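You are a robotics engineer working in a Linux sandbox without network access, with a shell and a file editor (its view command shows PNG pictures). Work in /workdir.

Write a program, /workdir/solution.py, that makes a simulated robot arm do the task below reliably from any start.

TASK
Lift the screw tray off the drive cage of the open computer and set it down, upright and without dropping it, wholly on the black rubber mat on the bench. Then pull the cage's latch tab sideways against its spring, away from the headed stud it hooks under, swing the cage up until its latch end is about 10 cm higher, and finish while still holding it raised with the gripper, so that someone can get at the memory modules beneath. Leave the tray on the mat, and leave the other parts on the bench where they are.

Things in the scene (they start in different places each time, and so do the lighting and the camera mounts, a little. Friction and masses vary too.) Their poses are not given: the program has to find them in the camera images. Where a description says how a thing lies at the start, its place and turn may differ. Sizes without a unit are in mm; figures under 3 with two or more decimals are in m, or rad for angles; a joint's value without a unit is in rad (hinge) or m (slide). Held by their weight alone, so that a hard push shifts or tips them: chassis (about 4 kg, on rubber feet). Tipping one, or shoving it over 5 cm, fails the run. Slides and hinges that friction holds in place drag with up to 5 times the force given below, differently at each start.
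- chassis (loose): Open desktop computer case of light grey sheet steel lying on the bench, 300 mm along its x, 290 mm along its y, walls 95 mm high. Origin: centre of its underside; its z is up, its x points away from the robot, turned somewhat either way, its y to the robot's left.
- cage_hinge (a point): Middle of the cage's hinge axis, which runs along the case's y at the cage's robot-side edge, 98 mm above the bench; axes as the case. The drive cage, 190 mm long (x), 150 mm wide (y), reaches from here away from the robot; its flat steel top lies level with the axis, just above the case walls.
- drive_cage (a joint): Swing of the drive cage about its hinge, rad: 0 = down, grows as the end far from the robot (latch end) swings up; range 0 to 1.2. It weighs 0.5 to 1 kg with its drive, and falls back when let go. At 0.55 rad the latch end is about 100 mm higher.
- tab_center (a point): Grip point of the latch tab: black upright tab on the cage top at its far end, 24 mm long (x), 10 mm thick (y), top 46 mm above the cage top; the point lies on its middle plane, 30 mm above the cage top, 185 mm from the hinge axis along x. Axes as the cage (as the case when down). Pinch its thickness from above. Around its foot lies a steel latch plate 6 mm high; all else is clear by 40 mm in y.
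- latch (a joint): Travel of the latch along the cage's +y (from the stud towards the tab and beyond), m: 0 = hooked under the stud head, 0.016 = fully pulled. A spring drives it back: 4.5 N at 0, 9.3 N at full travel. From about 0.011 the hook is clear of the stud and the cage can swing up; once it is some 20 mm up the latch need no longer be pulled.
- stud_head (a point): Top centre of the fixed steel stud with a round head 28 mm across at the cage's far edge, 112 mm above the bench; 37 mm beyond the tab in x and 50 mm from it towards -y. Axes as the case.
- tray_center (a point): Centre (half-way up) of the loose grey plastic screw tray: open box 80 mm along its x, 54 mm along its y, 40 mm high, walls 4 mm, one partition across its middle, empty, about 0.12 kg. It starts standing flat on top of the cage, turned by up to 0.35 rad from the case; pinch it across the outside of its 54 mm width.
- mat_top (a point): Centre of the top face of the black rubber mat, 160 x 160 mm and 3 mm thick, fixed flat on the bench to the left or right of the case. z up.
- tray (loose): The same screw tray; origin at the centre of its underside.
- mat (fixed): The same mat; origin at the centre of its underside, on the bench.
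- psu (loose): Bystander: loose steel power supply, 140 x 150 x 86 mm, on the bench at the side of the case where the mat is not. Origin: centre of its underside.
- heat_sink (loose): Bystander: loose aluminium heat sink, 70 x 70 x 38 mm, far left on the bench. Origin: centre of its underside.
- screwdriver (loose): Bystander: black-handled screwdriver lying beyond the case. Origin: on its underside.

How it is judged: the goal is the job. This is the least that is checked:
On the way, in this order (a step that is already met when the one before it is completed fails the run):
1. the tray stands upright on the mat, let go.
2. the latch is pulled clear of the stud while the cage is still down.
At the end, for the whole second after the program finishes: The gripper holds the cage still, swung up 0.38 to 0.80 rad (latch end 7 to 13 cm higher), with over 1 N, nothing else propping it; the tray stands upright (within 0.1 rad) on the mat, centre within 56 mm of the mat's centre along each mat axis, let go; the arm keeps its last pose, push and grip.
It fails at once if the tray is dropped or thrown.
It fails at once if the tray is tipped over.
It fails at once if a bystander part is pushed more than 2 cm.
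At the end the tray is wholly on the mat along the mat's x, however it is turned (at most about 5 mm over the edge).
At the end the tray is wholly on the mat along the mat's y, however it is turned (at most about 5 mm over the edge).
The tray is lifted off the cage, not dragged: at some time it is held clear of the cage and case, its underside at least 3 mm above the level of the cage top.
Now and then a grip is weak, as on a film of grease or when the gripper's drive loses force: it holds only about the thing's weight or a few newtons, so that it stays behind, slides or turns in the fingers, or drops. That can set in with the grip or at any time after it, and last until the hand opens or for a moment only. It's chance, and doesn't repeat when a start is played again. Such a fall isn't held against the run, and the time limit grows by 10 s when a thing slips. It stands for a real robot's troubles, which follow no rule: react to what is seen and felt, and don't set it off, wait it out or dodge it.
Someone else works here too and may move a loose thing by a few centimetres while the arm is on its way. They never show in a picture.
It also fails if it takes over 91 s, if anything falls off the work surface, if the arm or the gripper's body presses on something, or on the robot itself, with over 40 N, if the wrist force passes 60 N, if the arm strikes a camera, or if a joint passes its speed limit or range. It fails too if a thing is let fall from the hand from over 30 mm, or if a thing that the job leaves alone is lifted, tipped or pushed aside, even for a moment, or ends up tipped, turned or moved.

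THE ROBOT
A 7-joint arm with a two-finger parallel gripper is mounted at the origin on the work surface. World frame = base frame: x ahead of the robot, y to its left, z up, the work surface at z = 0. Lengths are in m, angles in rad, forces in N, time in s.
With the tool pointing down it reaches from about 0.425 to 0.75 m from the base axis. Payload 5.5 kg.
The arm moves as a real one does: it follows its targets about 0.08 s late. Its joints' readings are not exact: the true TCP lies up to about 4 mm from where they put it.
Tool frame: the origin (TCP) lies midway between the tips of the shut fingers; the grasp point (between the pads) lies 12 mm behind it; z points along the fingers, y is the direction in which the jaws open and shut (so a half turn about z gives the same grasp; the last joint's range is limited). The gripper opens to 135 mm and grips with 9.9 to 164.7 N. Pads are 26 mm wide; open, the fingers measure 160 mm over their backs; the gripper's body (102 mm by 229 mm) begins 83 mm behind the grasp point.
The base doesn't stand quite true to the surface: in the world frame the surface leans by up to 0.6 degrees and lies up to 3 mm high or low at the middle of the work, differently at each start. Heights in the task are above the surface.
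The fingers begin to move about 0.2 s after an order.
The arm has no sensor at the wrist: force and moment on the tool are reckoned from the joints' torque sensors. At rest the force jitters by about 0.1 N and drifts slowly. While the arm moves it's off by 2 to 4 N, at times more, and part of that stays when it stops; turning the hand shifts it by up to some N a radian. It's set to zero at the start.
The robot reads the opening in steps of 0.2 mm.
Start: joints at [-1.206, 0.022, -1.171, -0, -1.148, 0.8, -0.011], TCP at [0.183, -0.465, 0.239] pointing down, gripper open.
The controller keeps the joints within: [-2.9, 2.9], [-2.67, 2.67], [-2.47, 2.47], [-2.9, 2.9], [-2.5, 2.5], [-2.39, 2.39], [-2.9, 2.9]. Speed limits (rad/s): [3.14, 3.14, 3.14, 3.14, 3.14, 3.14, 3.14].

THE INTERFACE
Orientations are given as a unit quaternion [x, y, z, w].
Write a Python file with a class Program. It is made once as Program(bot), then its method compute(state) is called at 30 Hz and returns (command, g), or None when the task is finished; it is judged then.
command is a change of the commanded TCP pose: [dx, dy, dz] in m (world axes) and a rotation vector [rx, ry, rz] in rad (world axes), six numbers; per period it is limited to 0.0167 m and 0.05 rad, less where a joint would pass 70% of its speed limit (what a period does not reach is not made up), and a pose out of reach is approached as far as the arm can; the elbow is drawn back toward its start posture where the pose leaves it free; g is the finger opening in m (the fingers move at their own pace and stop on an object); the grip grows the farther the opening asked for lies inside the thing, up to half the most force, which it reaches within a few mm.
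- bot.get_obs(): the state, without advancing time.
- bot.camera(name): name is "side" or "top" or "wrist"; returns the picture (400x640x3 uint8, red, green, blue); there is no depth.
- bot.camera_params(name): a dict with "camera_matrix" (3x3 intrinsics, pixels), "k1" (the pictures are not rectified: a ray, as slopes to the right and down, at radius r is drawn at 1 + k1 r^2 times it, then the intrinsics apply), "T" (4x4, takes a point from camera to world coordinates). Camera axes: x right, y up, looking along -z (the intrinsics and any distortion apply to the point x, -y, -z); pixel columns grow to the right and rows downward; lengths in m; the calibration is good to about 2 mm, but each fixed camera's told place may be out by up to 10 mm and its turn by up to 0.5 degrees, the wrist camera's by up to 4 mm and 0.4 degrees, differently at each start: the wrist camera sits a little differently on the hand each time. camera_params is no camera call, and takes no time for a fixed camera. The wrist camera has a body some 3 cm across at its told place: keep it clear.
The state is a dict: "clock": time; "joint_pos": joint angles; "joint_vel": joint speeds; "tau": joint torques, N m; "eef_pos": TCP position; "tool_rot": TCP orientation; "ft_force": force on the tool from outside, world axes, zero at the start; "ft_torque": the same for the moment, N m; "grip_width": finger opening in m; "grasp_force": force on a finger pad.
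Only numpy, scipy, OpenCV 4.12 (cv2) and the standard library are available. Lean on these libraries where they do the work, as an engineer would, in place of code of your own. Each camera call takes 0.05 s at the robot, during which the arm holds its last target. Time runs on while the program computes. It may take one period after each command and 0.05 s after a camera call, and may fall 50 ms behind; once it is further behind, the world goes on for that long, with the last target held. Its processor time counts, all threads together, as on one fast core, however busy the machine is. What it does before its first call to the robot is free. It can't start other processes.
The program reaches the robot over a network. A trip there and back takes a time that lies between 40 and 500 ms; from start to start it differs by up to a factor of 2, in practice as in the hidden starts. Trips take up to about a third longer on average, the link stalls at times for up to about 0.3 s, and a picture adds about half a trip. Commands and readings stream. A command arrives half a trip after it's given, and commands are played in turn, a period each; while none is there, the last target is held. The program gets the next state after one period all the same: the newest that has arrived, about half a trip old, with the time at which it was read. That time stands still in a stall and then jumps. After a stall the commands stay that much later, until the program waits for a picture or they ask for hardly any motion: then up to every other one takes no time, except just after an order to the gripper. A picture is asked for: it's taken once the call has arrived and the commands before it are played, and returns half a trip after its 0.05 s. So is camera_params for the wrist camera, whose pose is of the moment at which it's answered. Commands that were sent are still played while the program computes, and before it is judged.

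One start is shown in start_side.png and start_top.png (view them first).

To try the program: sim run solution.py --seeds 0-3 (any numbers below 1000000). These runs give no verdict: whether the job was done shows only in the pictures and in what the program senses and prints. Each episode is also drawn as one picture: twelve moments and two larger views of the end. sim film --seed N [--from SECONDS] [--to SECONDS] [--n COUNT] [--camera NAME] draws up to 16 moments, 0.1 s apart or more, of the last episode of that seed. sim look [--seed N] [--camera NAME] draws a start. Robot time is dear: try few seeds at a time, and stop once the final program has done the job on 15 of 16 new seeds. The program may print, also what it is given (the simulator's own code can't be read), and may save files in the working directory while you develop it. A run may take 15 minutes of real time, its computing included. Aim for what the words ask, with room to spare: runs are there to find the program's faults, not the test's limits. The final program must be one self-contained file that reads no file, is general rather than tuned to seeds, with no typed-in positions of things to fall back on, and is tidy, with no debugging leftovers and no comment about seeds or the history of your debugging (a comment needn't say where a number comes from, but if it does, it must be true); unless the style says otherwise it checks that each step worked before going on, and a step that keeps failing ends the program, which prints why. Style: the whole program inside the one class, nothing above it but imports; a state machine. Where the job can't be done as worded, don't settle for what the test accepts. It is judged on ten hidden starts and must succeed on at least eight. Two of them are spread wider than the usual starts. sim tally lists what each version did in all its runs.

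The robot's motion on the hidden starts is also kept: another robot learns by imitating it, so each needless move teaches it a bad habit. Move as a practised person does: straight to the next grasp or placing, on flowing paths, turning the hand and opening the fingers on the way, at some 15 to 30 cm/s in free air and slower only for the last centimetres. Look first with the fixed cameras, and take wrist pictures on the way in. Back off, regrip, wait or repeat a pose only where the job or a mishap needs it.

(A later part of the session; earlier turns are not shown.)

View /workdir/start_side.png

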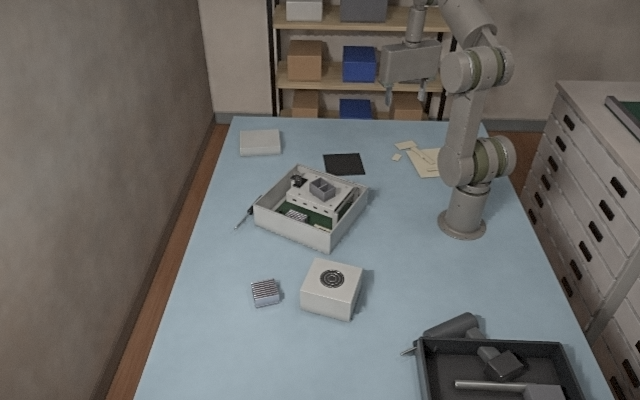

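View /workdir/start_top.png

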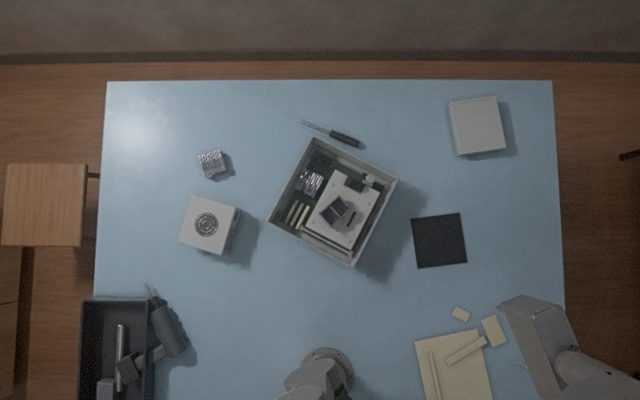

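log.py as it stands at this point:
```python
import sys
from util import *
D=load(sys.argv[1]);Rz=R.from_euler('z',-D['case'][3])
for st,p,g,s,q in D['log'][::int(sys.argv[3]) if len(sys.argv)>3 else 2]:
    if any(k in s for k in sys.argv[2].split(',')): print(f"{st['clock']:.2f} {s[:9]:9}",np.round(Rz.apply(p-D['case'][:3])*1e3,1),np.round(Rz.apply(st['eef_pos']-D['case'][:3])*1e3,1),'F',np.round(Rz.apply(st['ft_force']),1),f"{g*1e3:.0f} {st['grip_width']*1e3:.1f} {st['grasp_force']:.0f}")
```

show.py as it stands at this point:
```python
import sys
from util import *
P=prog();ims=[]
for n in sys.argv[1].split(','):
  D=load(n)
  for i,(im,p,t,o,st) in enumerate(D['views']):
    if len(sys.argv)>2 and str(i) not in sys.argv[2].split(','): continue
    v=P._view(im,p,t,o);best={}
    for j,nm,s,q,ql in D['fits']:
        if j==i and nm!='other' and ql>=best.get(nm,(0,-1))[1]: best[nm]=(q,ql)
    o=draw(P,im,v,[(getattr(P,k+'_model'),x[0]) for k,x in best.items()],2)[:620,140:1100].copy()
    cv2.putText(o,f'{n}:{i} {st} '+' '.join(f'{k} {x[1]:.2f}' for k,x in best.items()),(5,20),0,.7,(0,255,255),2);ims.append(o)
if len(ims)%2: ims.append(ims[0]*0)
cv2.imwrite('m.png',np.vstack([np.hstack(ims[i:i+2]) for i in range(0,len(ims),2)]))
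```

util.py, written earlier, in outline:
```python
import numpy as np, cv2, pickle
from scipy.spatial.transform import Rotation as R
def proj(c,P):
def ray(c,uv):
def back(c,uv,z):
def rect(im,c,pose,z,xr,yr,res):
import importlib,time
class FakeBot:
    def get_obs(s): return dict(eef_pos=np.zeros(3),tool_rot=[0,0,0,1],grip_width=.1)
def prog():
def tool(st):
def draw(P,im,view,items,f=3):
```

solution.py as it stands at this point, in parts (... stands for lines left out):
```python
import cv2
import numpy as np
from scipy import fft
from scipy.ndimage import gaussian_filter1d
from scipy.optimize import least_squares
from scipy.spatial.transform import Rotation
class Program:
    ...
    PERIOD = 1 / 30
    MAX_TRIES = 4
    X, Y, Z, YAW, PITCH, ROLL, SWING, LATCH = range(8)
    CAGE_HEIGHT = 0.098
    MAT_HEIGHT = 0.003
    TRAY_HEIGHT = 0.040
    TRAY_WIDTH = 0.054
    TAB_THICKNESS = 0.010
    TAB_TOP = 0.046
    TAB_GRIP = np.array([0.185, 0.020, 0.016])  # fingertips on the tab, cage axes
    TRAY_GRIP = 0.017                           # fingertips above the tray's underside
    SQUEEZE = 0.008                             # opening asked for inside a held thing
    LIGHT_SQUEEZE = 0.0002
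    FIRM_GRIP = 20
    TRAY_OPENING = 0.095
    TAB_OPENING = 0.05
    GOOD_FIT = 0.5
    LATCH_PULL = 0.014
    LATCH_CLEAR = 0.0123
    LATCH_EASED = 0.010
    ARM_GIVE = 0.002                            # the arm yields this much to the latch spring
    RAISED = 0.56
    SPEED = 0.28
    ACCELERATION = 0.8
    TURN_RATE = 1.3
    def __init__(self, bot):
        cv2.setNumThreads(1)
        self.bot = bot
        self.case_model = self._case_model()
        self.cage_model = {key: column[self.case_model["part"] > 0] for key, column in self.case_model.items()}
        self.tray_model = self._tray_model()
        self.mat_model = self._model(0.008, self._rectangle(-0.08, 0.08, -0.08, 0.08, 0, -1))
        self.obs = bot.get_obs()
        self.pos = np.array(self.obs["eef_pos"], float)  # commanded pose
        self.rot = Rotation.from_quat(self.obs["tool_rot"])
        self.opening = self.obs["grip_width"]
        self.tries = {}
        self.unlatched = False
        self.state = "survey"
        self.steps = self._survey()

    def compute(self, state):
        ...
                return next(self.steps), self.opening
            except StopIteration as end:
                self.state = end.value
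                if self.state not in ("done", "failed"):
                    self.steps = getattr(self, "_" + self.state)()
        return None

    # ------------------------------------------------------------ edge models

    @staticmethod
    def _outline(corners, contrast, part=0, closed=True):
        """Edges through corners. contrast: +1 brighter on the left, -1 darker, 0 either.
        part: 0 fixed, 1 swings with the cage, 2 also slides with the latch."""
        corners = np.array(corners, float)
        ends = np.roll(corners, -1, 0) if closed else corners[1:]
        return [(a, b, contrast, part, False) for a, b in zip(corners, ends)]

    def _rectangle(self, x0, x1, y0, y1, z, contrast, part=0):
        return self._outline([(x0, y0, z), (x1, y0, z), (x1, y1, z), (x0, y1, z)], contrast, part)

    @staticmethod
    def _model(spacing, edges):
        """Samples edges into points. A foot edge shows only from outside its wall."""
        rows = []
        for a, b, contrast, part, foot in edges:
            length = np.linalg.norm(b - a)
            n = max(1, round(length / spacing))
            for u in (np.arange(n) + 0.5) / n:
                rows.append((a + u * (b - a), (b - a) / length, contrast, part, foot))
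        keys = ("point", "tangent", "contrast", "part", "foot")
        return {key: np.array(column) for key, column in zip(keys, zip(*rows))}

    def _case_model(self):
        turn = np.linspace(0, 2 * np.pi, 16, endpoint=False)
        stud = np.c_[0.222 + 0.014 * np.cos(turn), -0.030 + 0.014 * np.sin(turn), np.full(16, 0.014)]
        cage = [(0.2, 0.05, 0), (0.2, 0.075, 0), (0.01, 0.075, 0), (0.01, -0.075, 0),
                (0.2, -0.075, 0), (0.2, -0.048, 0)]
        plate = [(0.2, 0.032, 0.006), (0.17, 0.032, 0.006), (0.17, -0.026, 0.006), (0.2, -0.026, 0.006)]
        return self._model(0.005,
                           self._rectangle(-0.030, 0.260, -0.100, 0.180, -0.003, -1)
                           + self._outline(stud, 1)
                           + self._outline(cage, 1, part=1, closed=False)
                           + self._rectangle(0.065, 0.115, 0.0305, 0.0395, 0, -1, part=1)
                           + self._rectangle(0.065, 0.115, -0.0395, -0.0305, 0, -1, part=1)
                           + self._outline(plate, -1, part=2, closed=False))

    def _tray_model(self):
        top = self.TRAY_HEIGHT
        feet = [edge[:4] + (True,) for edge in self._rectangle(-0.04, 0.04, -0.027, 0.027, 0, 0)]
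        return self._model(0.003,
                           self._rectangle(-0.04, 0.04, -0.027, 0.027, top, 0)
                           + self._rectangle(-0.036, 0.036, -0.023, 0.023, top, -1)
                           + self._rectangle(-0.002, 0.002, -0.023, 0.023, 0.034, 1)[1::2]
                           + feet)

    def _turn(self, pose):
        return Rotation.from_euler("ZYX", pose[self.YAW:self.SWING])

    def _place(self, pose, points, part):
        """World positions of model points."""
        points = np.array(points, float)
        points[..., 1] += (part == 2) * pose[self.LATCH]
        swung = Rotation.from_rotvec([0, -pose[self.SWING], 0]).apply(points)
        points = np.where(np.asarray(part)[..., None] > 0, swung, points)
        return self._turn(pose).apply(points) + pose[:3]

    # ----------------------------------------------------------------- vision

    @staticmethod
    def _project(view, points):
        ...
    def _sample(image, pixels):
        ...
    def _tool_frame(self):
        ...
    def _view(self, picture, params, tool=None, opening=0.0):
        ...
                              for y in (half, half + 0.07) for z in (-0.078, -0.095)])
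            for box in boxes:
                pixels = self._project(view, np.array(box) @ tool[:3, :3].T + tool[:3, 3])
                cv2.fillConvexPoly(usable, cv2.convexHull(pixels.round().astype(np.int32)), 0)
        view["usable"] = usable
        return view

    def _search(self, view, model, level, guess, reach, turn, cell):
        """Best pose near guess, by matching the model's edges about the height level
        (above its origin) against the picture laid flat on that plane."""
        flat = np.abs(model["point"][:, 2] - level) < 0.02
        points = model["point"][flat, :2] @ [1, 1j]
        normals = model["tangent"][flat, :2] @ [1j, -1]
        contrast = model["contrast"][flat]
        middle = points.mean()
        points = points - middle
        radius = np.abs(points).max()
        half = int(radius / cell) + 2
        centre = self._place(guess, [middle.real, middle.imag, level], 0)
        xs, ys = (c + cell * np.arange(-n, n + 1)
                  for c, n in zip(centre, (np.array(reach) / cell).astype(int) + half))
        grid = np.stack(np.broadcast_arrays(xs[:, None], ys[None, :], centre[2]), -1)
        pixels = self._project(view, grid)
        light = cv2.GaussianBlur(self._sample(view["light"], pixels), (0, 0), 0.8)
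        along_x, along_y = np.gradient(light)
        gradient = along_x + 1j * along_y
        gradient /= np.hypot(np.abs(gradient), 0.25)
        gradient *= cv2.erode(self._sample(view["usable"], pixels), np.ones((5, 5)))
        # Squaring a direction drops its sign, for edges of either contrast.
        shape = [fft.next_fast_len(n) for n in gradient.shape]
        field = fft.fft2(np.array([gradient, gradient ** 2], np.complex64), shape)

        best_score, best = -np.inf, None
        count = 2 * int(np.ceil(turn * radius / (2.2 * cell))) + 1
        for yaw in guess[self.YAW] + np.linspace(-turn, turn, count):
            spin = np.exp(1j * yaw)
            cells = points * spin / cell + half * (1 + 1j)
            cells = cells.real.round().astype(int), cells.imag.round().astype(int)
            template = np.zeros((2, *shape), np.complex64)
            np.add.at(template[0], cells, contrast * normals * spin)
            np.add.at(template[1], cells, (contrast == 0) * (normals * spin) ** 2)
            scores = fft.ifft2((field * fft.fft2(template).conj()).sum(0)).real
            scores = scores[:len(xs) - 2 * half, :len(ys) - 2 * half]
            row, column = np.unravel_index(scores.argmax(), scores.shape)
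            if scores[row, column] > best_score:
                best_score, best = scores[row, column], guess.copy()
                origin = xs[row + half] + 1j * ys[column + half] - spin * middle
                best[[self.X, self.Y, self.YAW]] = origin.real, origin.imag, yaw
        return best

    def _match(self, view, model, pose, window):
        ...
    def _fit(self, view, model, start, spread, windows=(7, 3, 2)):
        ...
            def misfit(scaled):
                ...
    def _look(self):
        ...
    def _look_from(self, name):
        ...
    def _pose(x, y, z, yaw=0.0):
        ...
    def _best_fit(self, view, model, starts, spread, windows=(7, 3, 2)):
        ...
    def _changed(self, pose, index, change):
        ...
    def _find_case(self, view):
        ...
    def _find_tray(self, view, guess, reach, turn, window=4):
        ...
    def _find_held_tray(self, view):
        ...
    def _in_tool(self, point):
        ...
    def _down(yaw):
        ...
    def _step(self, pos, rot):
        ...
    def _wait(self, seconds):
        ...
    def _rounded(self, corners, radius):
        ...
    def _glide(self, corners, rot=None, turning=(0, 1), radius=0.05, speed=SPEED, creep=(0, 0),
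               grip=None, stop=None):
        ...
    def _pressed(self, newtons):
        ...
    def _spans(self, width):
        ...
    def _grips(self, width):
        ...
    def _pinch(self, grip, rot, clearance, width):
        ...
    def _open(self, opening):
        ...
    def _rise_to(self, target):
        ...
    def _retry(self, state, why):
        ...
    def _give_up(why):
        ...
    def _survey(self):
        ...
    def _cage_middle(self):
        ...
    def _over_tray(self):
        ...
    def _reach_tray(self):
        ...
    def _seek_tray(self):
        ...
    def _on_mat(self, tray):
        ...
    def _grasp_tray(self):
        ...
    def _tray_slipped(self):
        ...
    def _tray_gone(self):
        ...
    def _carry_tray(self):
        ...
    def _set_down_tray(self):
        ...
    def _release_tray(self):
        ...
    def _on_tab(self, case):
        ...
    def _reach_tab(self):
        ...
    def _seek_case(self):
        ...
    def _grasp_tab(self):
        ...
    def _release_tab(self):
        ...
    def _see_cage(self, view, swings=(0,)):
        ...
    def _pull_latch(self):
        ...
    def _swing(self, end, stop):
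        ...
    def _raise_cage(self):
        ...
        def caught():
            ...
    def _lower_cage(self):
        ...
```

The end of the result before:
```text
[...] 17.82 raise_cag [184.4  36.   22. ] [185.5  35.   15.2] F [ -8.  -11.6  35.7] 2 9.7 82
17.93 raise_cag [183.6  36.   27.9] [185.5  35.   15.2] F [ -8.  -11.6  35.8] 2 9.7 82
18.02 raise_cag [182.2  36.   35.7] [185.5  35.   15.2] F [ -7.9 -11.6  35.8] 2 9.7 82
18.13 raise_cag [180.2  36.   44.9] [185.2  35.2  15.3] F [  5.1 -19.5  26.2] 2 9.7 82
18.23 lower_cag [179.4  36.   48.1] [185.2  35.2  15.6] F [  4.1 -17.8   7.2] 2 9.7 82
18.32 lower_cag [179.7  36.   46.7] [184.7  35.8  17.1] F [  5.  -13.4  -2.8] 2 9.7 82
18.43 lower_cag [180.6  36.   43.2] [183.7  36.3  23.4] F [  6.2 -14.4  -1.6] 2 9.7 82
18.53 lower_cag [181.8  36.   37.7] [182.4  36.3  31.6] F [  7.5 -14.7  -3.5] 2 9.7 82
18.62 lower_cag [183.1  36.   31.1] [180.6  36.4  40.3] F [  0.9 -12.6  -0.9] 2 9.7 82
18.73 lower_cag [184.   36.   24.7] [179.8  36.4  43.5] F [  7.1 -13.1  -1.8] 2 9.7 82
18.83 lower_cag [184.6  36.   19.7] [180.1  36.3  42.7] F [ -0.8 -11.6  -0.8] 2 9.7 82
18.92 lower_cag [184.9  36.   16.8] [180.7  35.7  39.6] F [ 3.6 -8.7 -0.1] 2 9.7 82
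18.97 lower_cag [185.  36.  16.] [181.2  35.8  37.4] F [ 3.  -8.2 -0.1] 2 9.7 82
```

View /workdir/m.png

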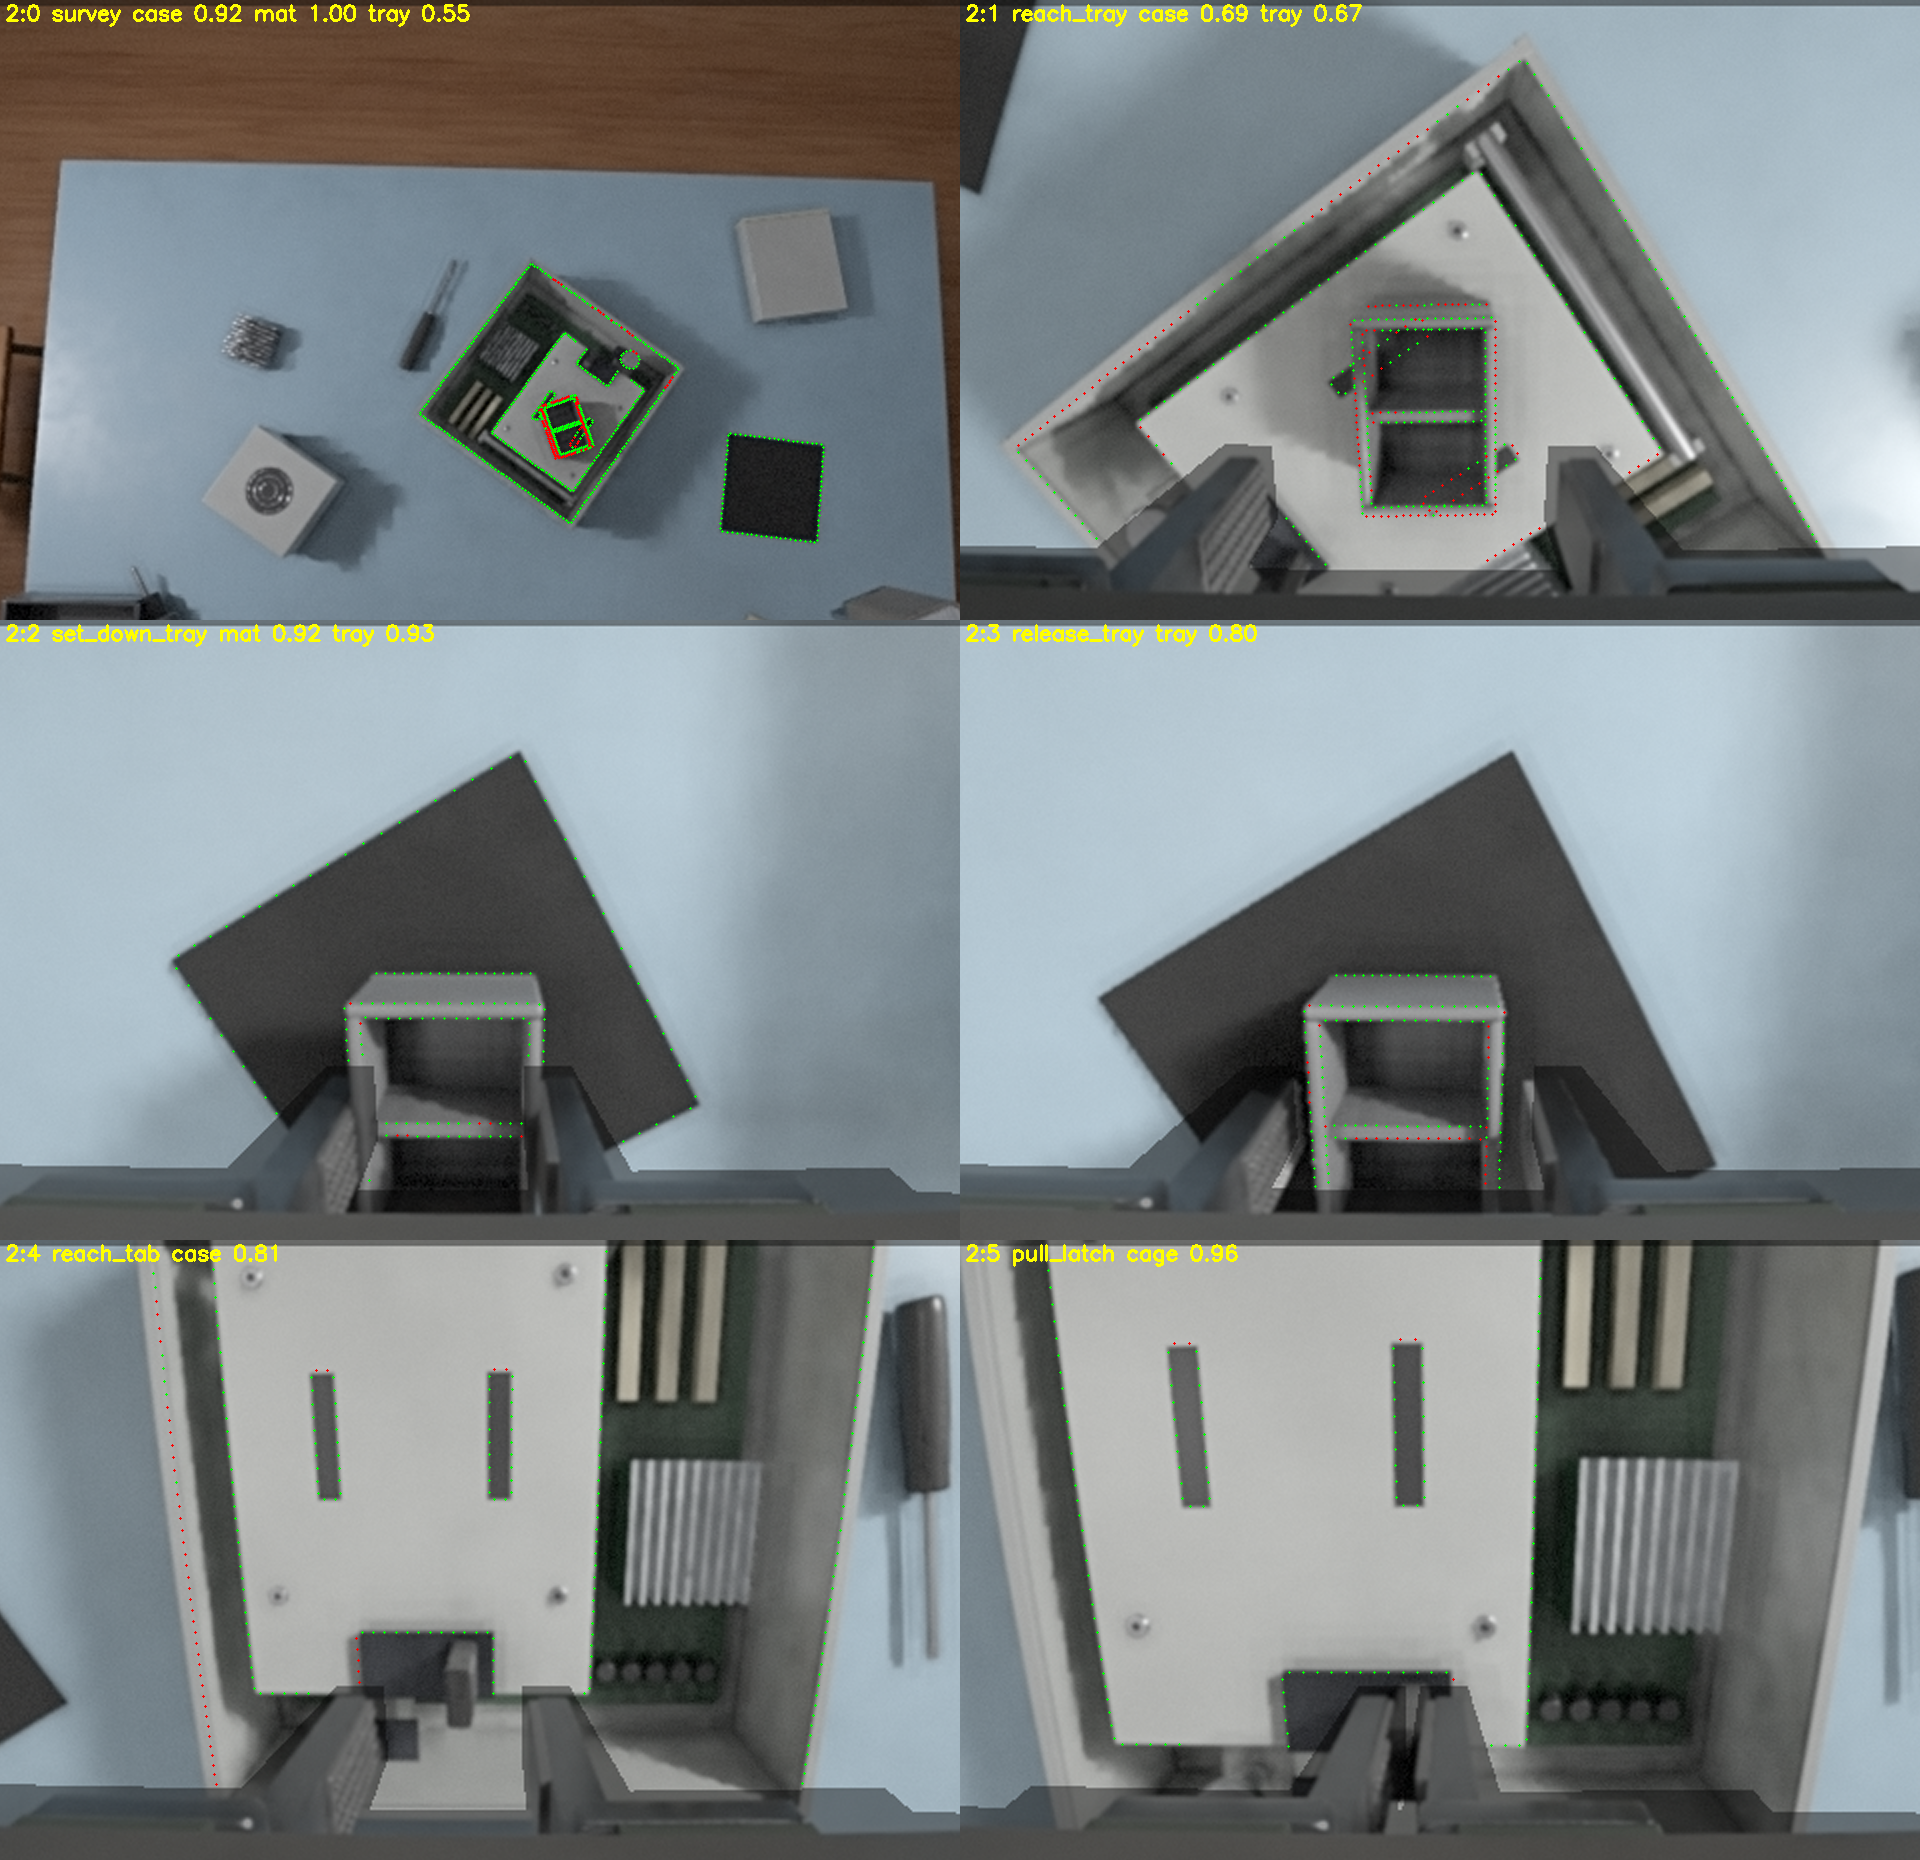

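```bash
cd /workdir; python3 log.py 3 grasp,carry 2|tail -32; python3 show.py 3 0,1,2,3
```

View /workdir/m.png

```text
4.59 grasp_tra [79.2 33.1 46.3] [46.5 30.1 75.6] F [-2.4 -0.5  0.2] 95 95.0 0
4.66 grasp_tra [79.6 33.1 39.5] [47.1 30.2 74.1] F [-3.1  0.6  0.2] 95 95.0 0
4.72 grasp_tra [79.6 33.1 34.1] [48.6 30.4 70.7] F [-3.6  0.1 -0.2] 95 95.0 0
4.78 grasp_tra [79.6 33.1 28.8] [52.5 31.1 66.4] F [-4.1 -0.6 -2.2] 95 95.0 0
4.84 grasp_tra [79.6 33.1 23.4] [60.1 32.3 61.5] F [-1.8  0.2  0.4] 95 95.0 0
4.91 grasp_tra [79.6 33.1 18.7] [68.8 33.6 55.9] F [-1.5 -0.8 -1.7] 95 95.0 0
4.99 grasp_tra [79.6 33.1 16.2] [76.8 34.9 47.9] F [-2.8 -0.9 -4.5] 95 95.0 0
5.05 grasp_tra [79.6 33.1 15.8] [80.7 35.5 44.1] F [ 1.6 -0.7 -1.4] 46 95.0 0
5.12 grasp_tra [79.6 33.1 15.8] [81.5 35.5 38.9] F [ 0.5 -0.6 -1. ] 46 95.0 0
5.18 grasp_tra [79.6 33.1 15.8] [81.  34.9 33.3] F [-0.5 -0.2 -3.1] 46 95.0 0
5.26 grasp_tra [79.6 33.1 15.8] [80.7 34.4 26.9] F [-1.2  0.1 -2.3] 46 95.0 0
5.33 grasp_tra [79.6 33.1 15.8] [80.4 34.  21.9] F [-0.7 -1.  -1. ] 46 95.0 0
5.40 grasp_tra [79.6 33.1 15.8] [80.1 33.6 18. ] F [-0.7 -1.4 -1.9] 46 95.0 0
5.47 grasp_tra [79.6 33.1 15.8] [79.9 33.4 16.7] F [-0.1 -1.2 -1.2] 46 95.0 0
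5.53 grasp_tra [79.6 33.1 15.8] [79.9 33.3 16.5] F [ 0.3 -1.1 -1.3] 46 95.0 0
5.58 grasp_tra [79.6 33.1 15.8] [79.9 33.2 16.5] F [ 0.3 -1.  -1. ] 46 93.6 0
5.64 grasp_tra [79.6 33.1 15.8] [79.9 33.1 16.5] F [ 0.5 -1.1 -1.3] 46 84.1 0
5.72 grasp_tra [79.6 33.1 15.8] [79.9 33.1 16.4] F [ 0.7 -1.1 -0.9] 46 68.2 0
5.79 grasp_tra [79.6 33.1 15.8] [79.9 32.8 16.4] F [ 1.  -1.8 -0.9] 46 54.8 0
5.83 carry_tra [79.6 33.1 16. ] [79.9 32.6 16.4] F [ 1.2 -0.9 -0.2] 46 53.6 82
5.90 carry_tra [79.6 33.1 18. ] [79.9 32.6 16.4] F [ 1.  -0.6 -0.6] 46 53.6 82
5.97 carry_tra [79.6 33.1 23.3] [79.9 32.6 16.4] F [ 1.1 -0.6 -0.6] 46 53.6 82
6.04 carry_tra [79.6 33.  32.2] [79.9 32.6 16.4] F [ 1.  -0.1 -0.2] 46 54.0 11
6.11 carry_tra [79.8 31.3 44.5] [79.9 32.6 16.4] F [ 1.1 -0.1 -0.7] 46 54.0 6
6.17 carry_tra [80.4 24.7 58.9] [79.9 32.6 16.4] F [ 1.1 -0.1 -0.7] 46 54.0 6
6.22 carry_tra [81.8 10.4 69.6] [79.9 32.6 16.4] F [ 1.1 -0.1 -0.7] 46 54.0 6
6.29 carry_tra [83.6 -7.7 73.3] [79.9 32.6 16.4] F [ 1.1 -0.1 -0.7] 46 54.0 6
6.38 carry_tra [ 85.4 -26.3  73.4] [81.2 32.8 19.3] F [ 0.6 -0.  -5.2] 46 54.0 6
6.43 carry_tra [ 87.2 -44.9  73.4] [81.9 32.9 25.1] F [-1.1 -1.  -3.5] 46 54.0 6
6.44 carry_tra [ 89.  -63.5  73.4] [81.9 32.8 26.3] F [-1.   0.6 -3.4] 46 54.0 6
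6.51 carry_tra [ 90.8 -82.1  73.4] [81.5 31.2 37.7] F [-1.4  1.3 -2.1] 46 52.2 0
6.64 carry_tra [ 91.6 -90.4  73.4] [83.7 13.2 61.8] F [-1.4  0.   0.1] 46 46.4 0
```

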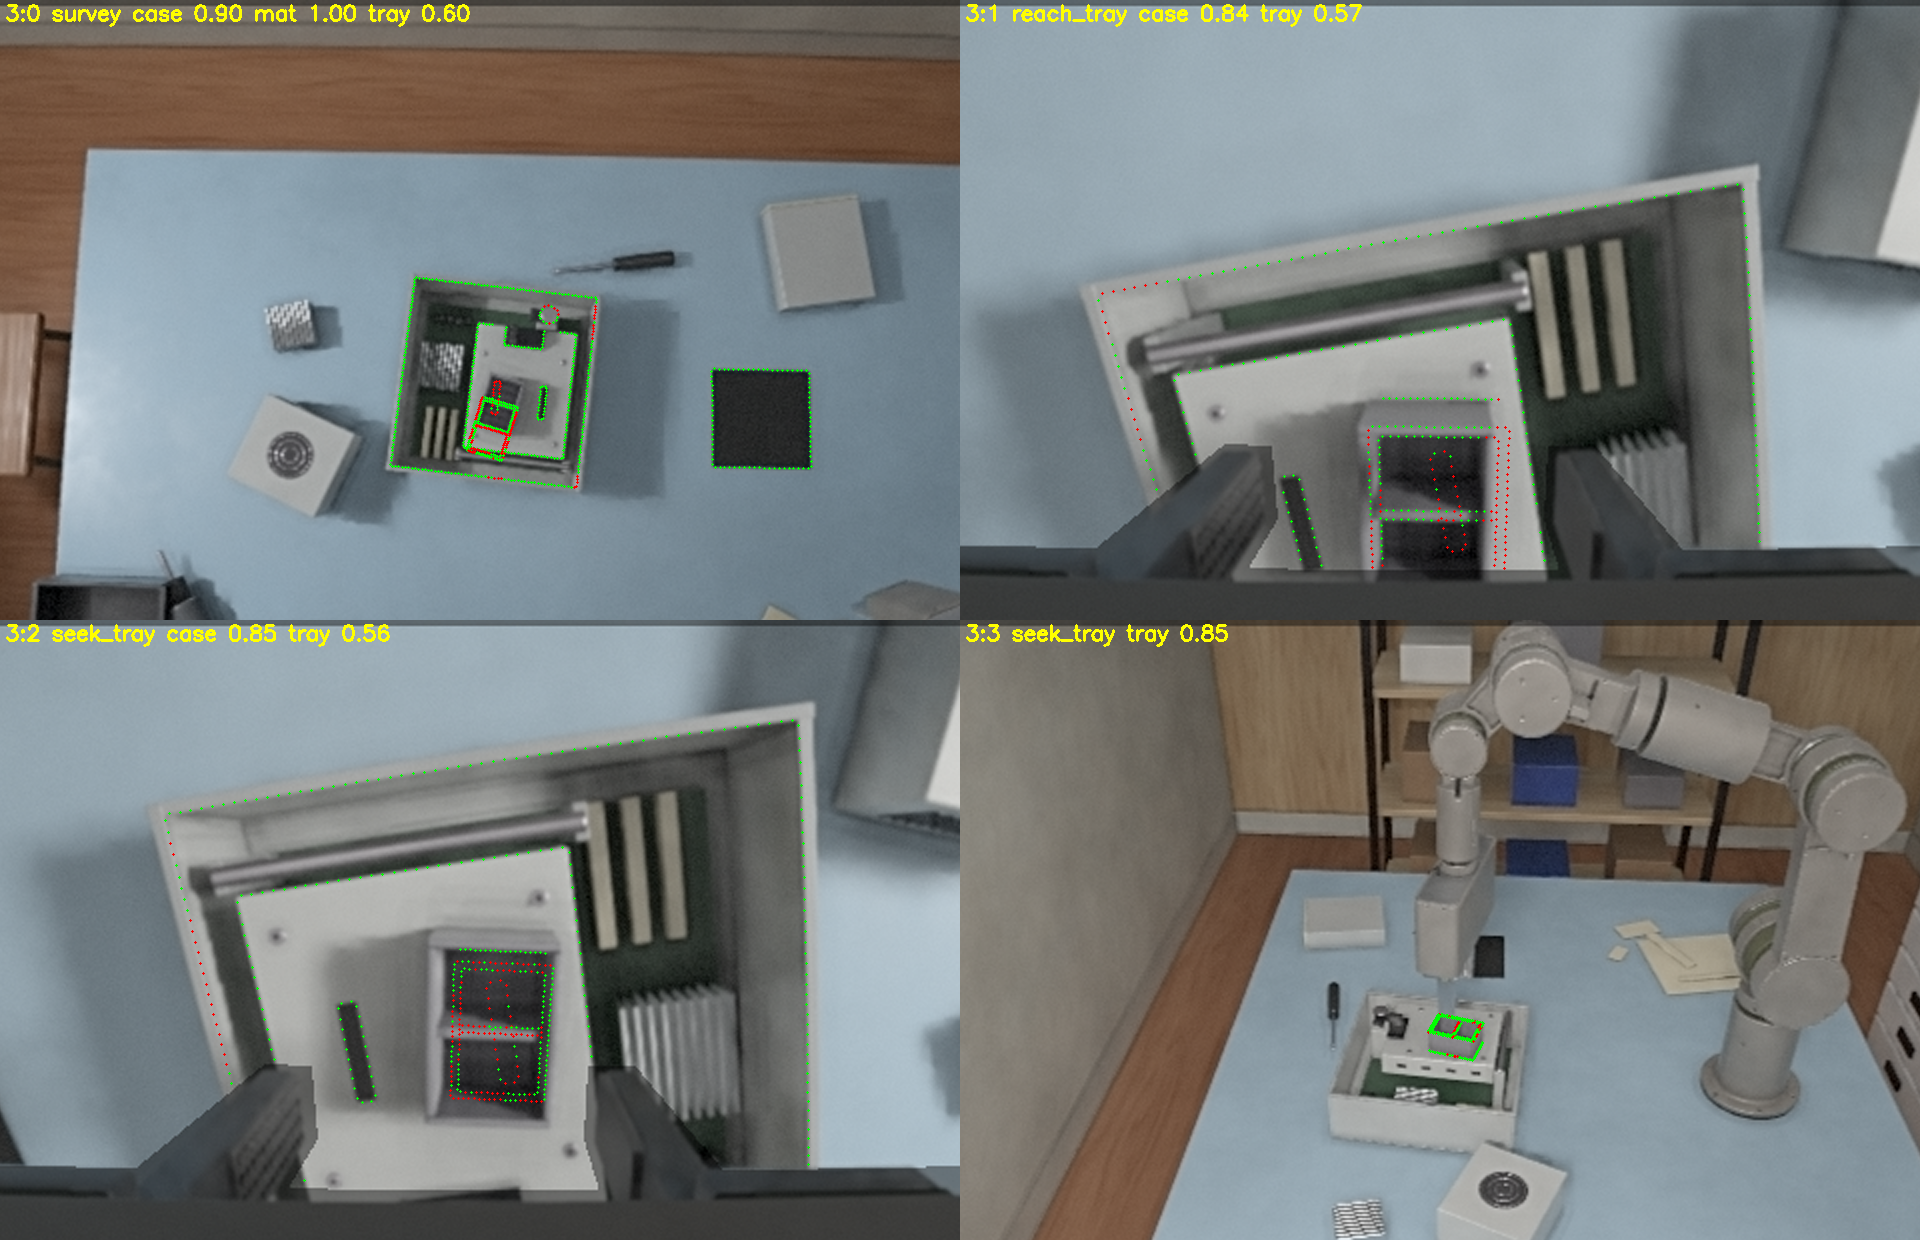

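```bash
cd /workdir; python3 -c "
from util import *
o=[]
for n,i,(x,y,s) in ((3,0,(280,150,100)),(2,0,(300,160,100)),(3,1,(230,140,200)),(3,2,(230,100,200)),(2,1,(180,100,200)),(0,1,(180,100,200))):
    im=load(n)['views'][i][0][y:y+s,x:x+s];f=cv2.GaussianBlur(im.astype('f4'),(0,0),.8)
    c=np.log((f[...,2]+10)/((f[...,0]+f[...,1])/2+10));c=np.clip(128+(c-0.0)*1000,0,255).astype('u1')
    o.append(np.vstack([cv2.resize(a,(600,600),interpolation=cv2.INTER_CUBIC) for a in (im[...,::-1],cv2.cvtColor(c,cv2.COLOR_GRAY2BGR))]))
cv2.imwrite('m.png',np.hstack([np.vstack([np.hstack(o[:3]),np.hstack(o[3:])])]))"
```

View /workdir/m.png

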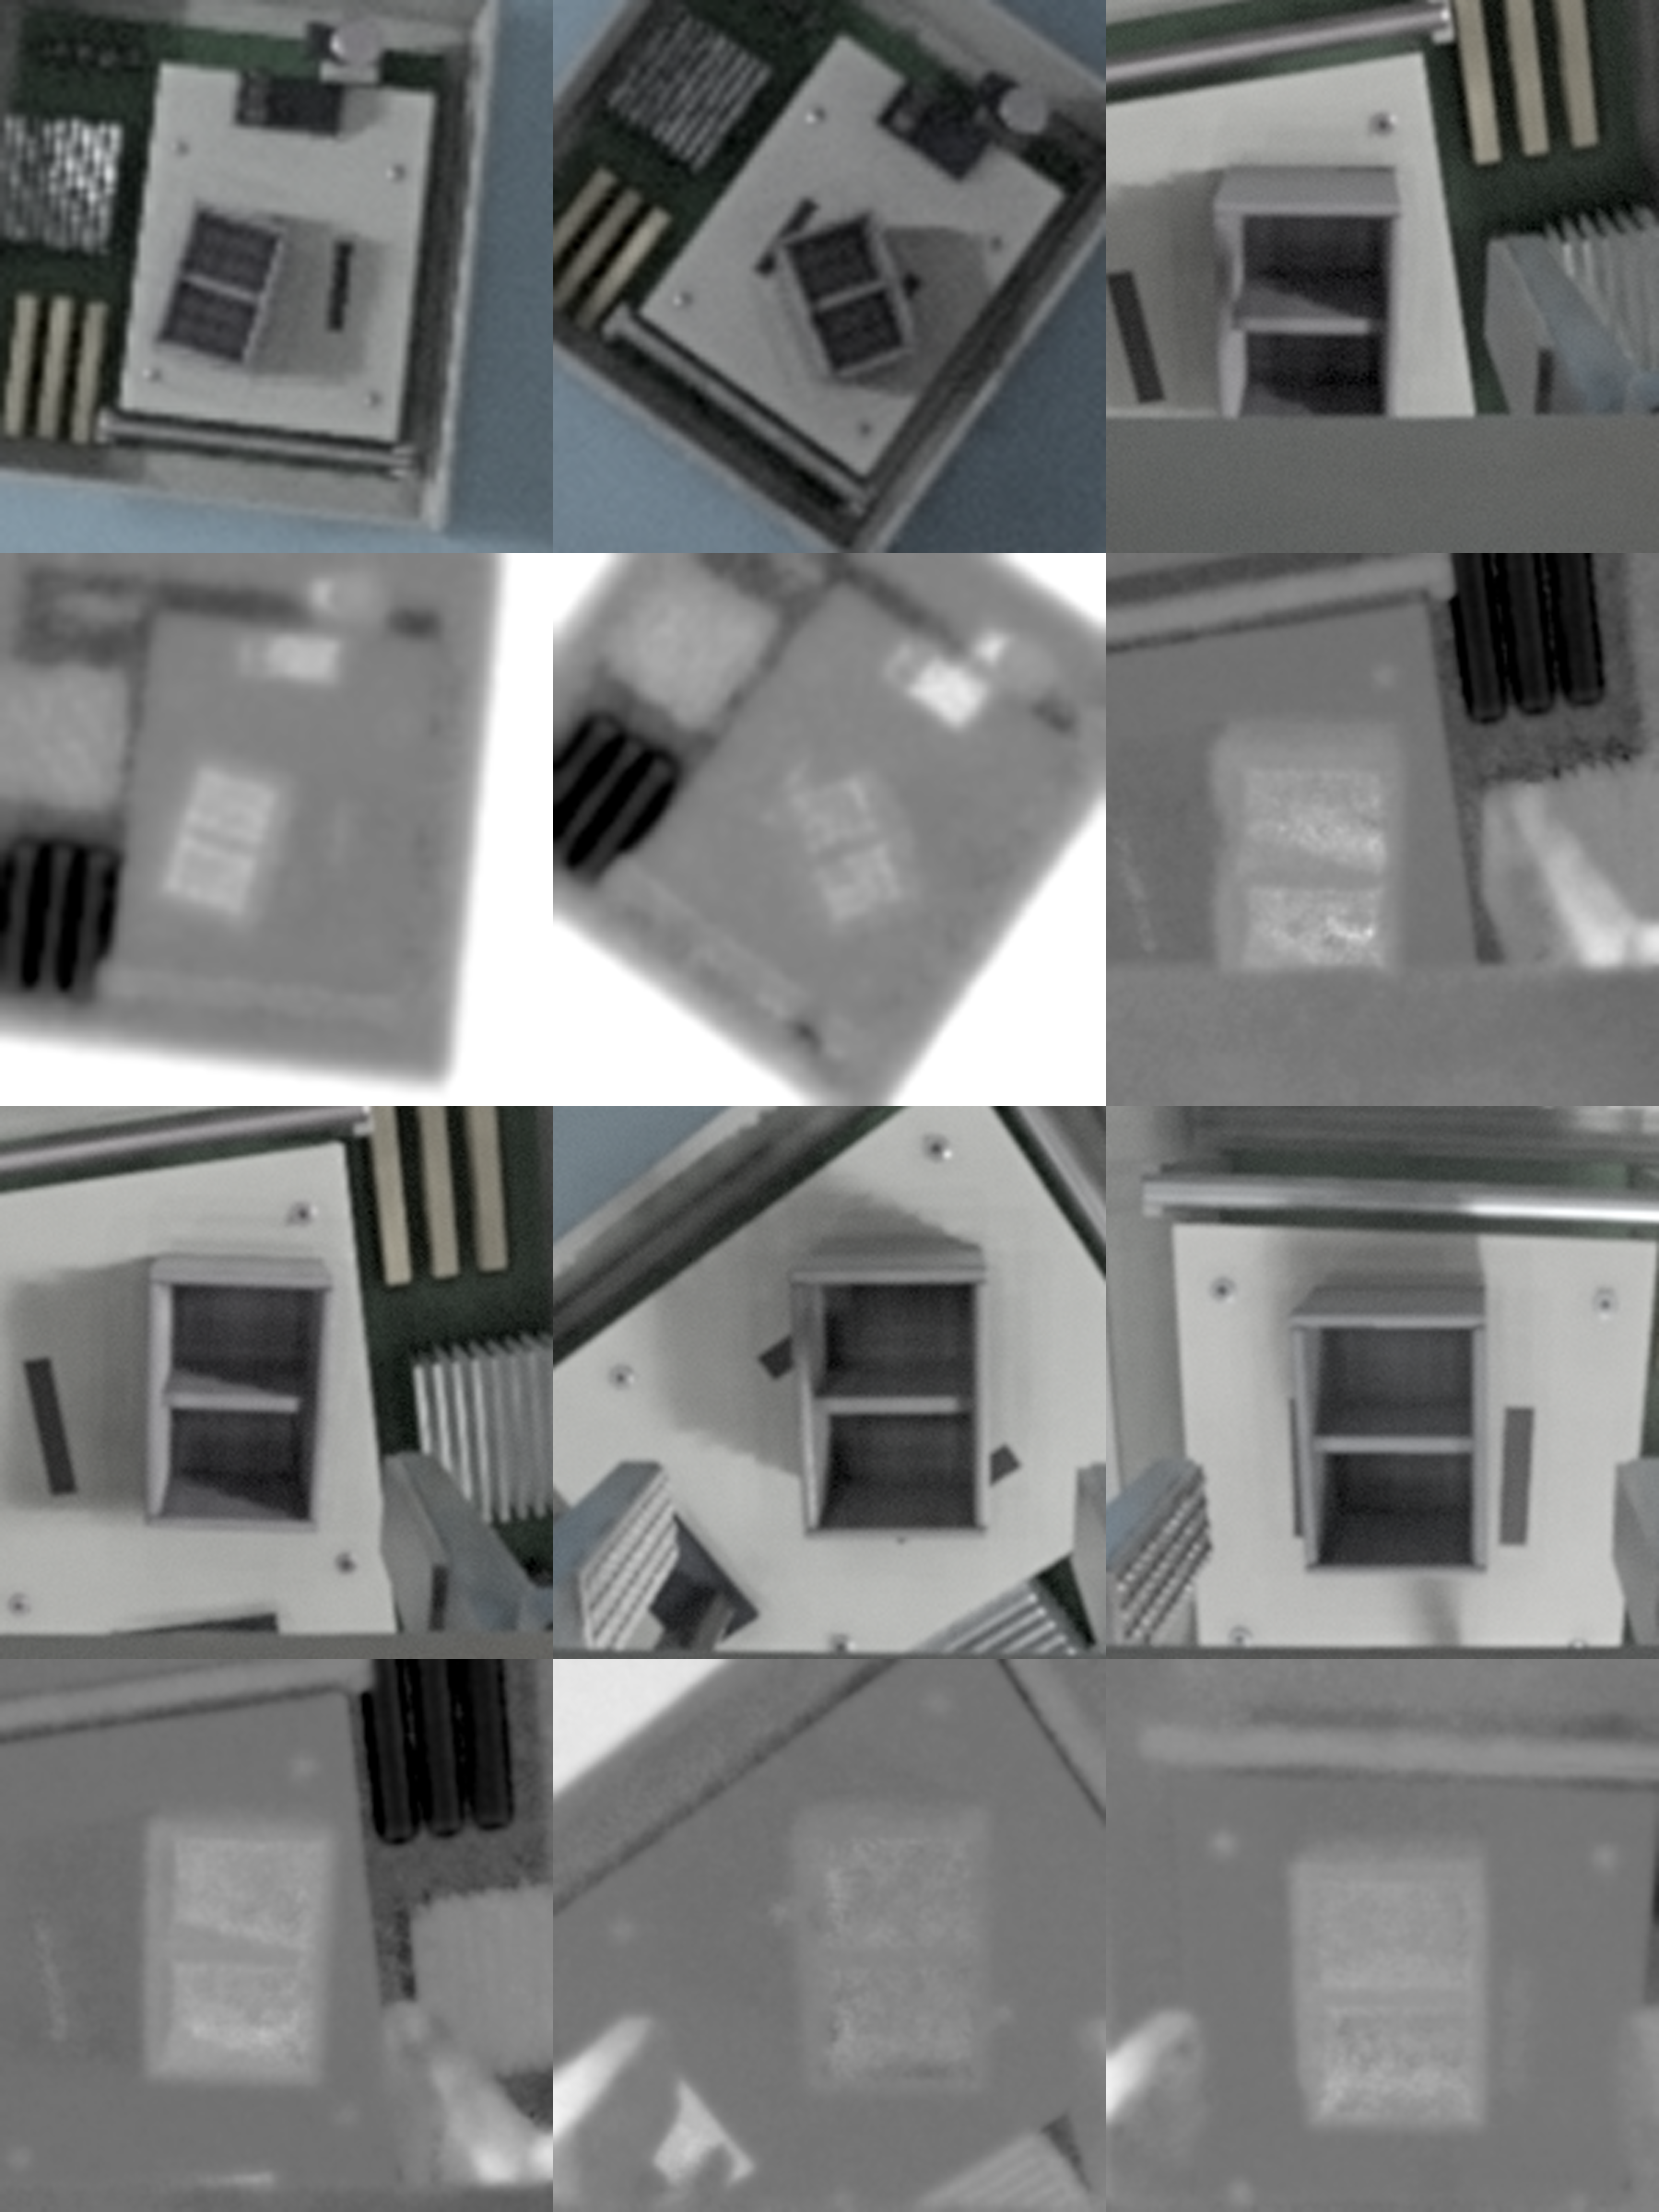

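```bash
cd /workdir; python3 - <<'E'
s=open('solution.py').read()
a=s.index("    # ------------------------------------------------------------ edge models");b=s.index("    def _turn(self")
s=s[:a]+'''    # ------------------------------------------------------------ edge models

    @staticmethod
    def _outline(corners, contrast, part=0, wall=0, closed=True):
        """Edges through corners. contrast: +1 brighter on the left, -1 darker, 0 either.
        part: 0 fixed, 1 swings with the cage, 2 also slides with the latch.
        wall: a wall hangs from the edge facing left (+1) or right (-1), or none does (0)."""
        corners = np.array(corners, float)
        ends = np.roll(corners, -1, 0) if closed else corners[1:]
        return [(a, b, contrast, part, wall) for a, b in zip(corners, ends)]

    def _rectangle(self, x0, x1, y0, y1, z, contrast, **kind):
        return self._outline([(x0, y0, z), (x1, y0, z), (x1, y1, z), (x0, y1, z)], contrast, **kind)

    @staticmethod
    def _model(spacing, edges, solids=()):
        """Samples edges into points. solids: boxes (low, high corner) that may hide them."""
        rows = []
        for a, b, contrast, part, wall in edges:
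            length = np.linalg.norm(b - a)
            n = max(1, round(length / spacing))
            for u in (np.arange(n) + 0.5) / n:
                rows.append((a + u * (b - a), (b - a) / length, contrast, part, wall))
        keys = ("point", "tangent", "contrast", "part", "wall")
        model = {key: np.array(column) for key, column in zip(keys, zip(*rows))}
        return dict(model, solids=np.reshape(solids, (-1, 2, 3)))

    def _cage_edges(self):
        """The cage's top with its two slots, and the latch plate."""
        top = [(0.2, 0.05, 0), (0.2, 0.075, 0), (0.01, 0.075, 0), (0.01, -0.075, 0),
               (0.2, -0.075, 0), (0.2, -0.048, 0)]
        plate = [(0.2, 0.032, 0.006), (0.17, 0.032, 0.006), (0.17, -0.026, 0.006), (0.2, -0.026, 0.006)]
        return (self._outline(top, 1, part=1, closed=False)
                + self._rectangle(0.065, 0.115, 0.0305, 0.0395, 0, -1, part=1)
                + self._rectangle(0.065, 0.115, -0.0395, -0.0305, 0, -1, part=1)
                + self._outline(plate, -1, part=2, closed=False))

    def _chassis_edges(self):
        """The inside of the case's rim, and the stud's head."""
        turn = np.linspace(0, 2 * np.pi, 16, endpoint=False)
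        stud = np.c_[0.222 + 0.014 * np.cos(turn), -0.030 + 0.014 * np.sin(turn), np.full(16, 0.014)]
        return self._rectangle(-0.030, 0.260, -0.100, 0.180, -0.003, -1) + self._outline(stud, 1)

    def _tray_model(self):
        top, partition, floor = self.TRAY_HEIGHT, 0.034, 0.004
        edges = (self._rectangle(-0.04, 0.04, -0.027, 0.027, top, 0, wall=-1)
                 + self._rectangle(-0.04, 0.04, -0.027, 0.027, 0, 0)
                 + self._rectangle(-0.036, 0.036, -0.023, 0.023, top, -1, wall=1)
                 + self._rectangle(-0.002, 0.002, -0.023, 0.023, partition, 1)[1::2]
                 + self._rectangle(-0.036, -0.002, -0.023, 0.023, floor, -1)
                 + self._rectangle(0.002, 0.036, -0.023, 0.023, floor, -1))
        solids = [((-0.04, -0.027, 0), (0.04, -0.023, top)), ((-0.04, 0.023, 0), (0.04, 0.027, top)),
                  ((-0.04, -0.027, 0), (-0.036, 0.027, top)), ((0.036, -0.027, 0), (0.04, 0.027, top)),
                  ((-0.002, -0.027, 0), (0.002, 0.027, partition))]
        return self._model(0.003, edges, solids)

'''+s[b:]
a=s.index("        self.case_model = self._case_model()");b=s.index("        self.tray_model =")
s=s[:a]+'''        self.case_model = self._model(0.005, self._chassis_edges() + self._cage_edges())
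        self.cage_model = self._model(0.004, self._cage_edges())
'''+s[b:]
a=s.index("    def _search");b=s.index("    def _fit")
s=s[:a]+'''    def _seen_edges(self, view, model, pose):
        """The model's unhidden edges: world points, points just along, contrast, weight.
        An edge atop a wall that faces the camera is a mere crease, faint and of either contrast."""
        points, tangents = model["point"], model["tangent"]
        sight = self._turn(pose).inv().apply(view["T"][:3, 3] - pose[:3]) - points + 1e-9
        crossings = (model["solids"][:, :, None] - points) / sight
        enter, leave = crossings.min(1).max(-1), crossings.max(1).min(-1)
        seen = ~(leave - np.maximum(enter, 0) > 1e-3).any(0)
        left = tangents[:, 0] * sight[:, 1] - tangents[:, 1] * sight[:, 0]
        crease = (model["wall"] * left > 0.03 * sight[:, 2])[seen]
        world, along = self._place(pose, np.r_[points, points + 1e-3 * tangents],
                                   np.tile(model["part"], 2)).reshape(2, -1, 3)[:, seen]
        return world, along, model["contrast"][seen] * ~crease, np.where(crease, 0.4, 1)

    def _search(self, view, model, level, guess, reach, turn, cell):
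        """Best pose within reach and turn of guess, and its score. The picture and the model's
        edges are both laid flat on the plane level above the model's origin, and correlated."""
        middle = np.r_[model["point"][:, :2].mean(0), level]
        centre, eye = self._place(guess, middle, 0), view["T"][:3, 3]
        radius = np.linalg.norm((model["point"] - middle)[:, :2], axis=1).max()
        count = 2 * int(np.ceil(turn * radius / (2.2 * cell))) + 1
        drawings = []
        for yaw in guess[self.YAW] + np.linspace(-turn, turn, count):
            pose = guess.copy()
            pose[self.YAW] = yaw
            pose[:3] += centre - self._place(pose, middle, 0)
            world, along, contrast, weight = self._seen_edges(view, model, pose)
            flat, along = ((eye + (p - eye) * (centre[2] - eye[2]) / (p[:, 2:] - eye[2]) - centre) @ [1, 1j, 0] / cell
                           for p in (world, along))
            normals = 1j * (along - flat) / np.abs(along - flat)
            # Squaring a direction drops its sign, for edges of either contrast.
            drawings.append((pose, flat, weight * contrast * normals, weight * (contrast == 0) * normals ** 2))
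        half = int(max(np.abs(drawing[1]).max() for drawing in drawings)) + 2

        steps = (np.array(reach) / cell).astype(int)
        xs, ys = (c + cell * np.arange(-n, n + 1) for c, n in zip(centre, steps + half))
        pixels = self._project(view, np.stack(np.broadcast_arrays(xs[:, None], ys[None, :], centre[2]), -1))
        along_x, along_y = np.gradient(cv2.GaussianBlur(self._sample(view["light"], pixels), (0, 0), 0.7))
        gradient = (along_x + 1j * along_y) * cv2.erode(self._sample(view["usable"], pixels), np.ones((5, 5)))
        size = np.abs(gradient) + 1e-9
        direction, strength = gradient / size, size / (size + SAT)
        shape = [fft.next_fast_len(n) for n in gradient.shape]
        field = fft.fft2(np.array([strength * direction, strength * direction ** 2], np.complex64), shape)

        best, best_score = guess, -np.inf
        for pose, flat, *strokes in drawings:
            cells = flat.real.round().astype(int) + half, flat.imag.round().astype(int) + half
            template = np.zeros((2, *shape), np.complex64)
            for layer, stroke in zip(template, strokes):
                np.add.at(layer, cells, stroke)
            scores = fft.ifft2((field * fft.fft2(template).conj()).sum(0)).real
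            scores = scores[:2 * steps[0] + 1, :2 * steps[1] + 1] / np.abs(strokes).sum()
            if scores.max() > best_score:
                best, best_score = pose, scores.max()
                best[:2] += cell * (np.unravel_index(scores.argmax(), scores.shape) - steps)
        return best, best_score

    def _match(self, view, model, pose, window):
        """Looks across each model edge for the picture's edge, window pixels either way."""
        world, along, contrast, weight = self._seen_edges(view, model, pose)
'''+s[b:]
open('solution.py','w').write(s)
E
grep -n "" solution.py | sed -n 150,215p >/dev/null; (for s in $(seq 100 139); do sim look --seed $s --camera top; done) | tail -1;  python3 -c "
from util import *
for n in (0,2,3):
    v=load(n)['views'];print(v[0][1]['camera_matrix'].ravel(),v[0][1]['k1'],v[0][1]['T'][:3].ravel(),v[1][1]['camera_matrix'].ravel()); print((np.linalg.inv(v[1][2])@v[1][1]['T'])[:3].ravel())"
```

```text
picture: /workdir/pics/look_50.png
[387.5897   0.     316.7634   0.     387.5897 198.2829   0.       0.       1.    ] -0.03263742455926467 [-0.02    0.993  -0.1167  0.4073 -0.9998 -0.0204 -0.0028  0.0275 -0.0052  0.1166  0.9932  1.2537] [320.5203   0.     316.7779   0.     320.5203 198.1914   0.       0.       1.    ]
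[ 0.0011  0.9639  0.2664  0.084   1.     -0.0012  0.0002  0.0149  0.0005  0.2664 -0.9639 -0.1948]
[387.5897   0.     316.7634   0.     387.5897 198.2829   0.       0.       1.    ] -0.03263742455926467 [ 0.0138  0.9922 -0.1238  0.4096 -0.9997  0.016   0.0168  0.0331  0.0186  0.1235  0.9922  1.2618] [320.5203   0.     316.7779   0.     320.5203 198.1914   0.       0.       1.    ]
[ 0.0011  0.9639  0.2664  0.084   1.     -0.0012  0.0002  0.0149  0.0005  0.2664 -0.9639 -0.1948]
[387.5897   0.     316.7634   0.     387.5897 198.2829   0.       0.       1.    ] -0.03263742455926467 [ 0.0236  0.9947 -0.0999  0.4119 -0.9997  0.0226 -0.0107  0.0217 -0.0084  0.1002  0.9949  1.259 ] [320.5203   0.     316.7779   0.     320.5203 198.1914   0.       0.       1.    ]
[ 0.0011  0.9639  0.2664  0.084   1.     -0.0012  0.0002  0.0149  0.0005  0.2664 -0.9639 -0.1948]
```

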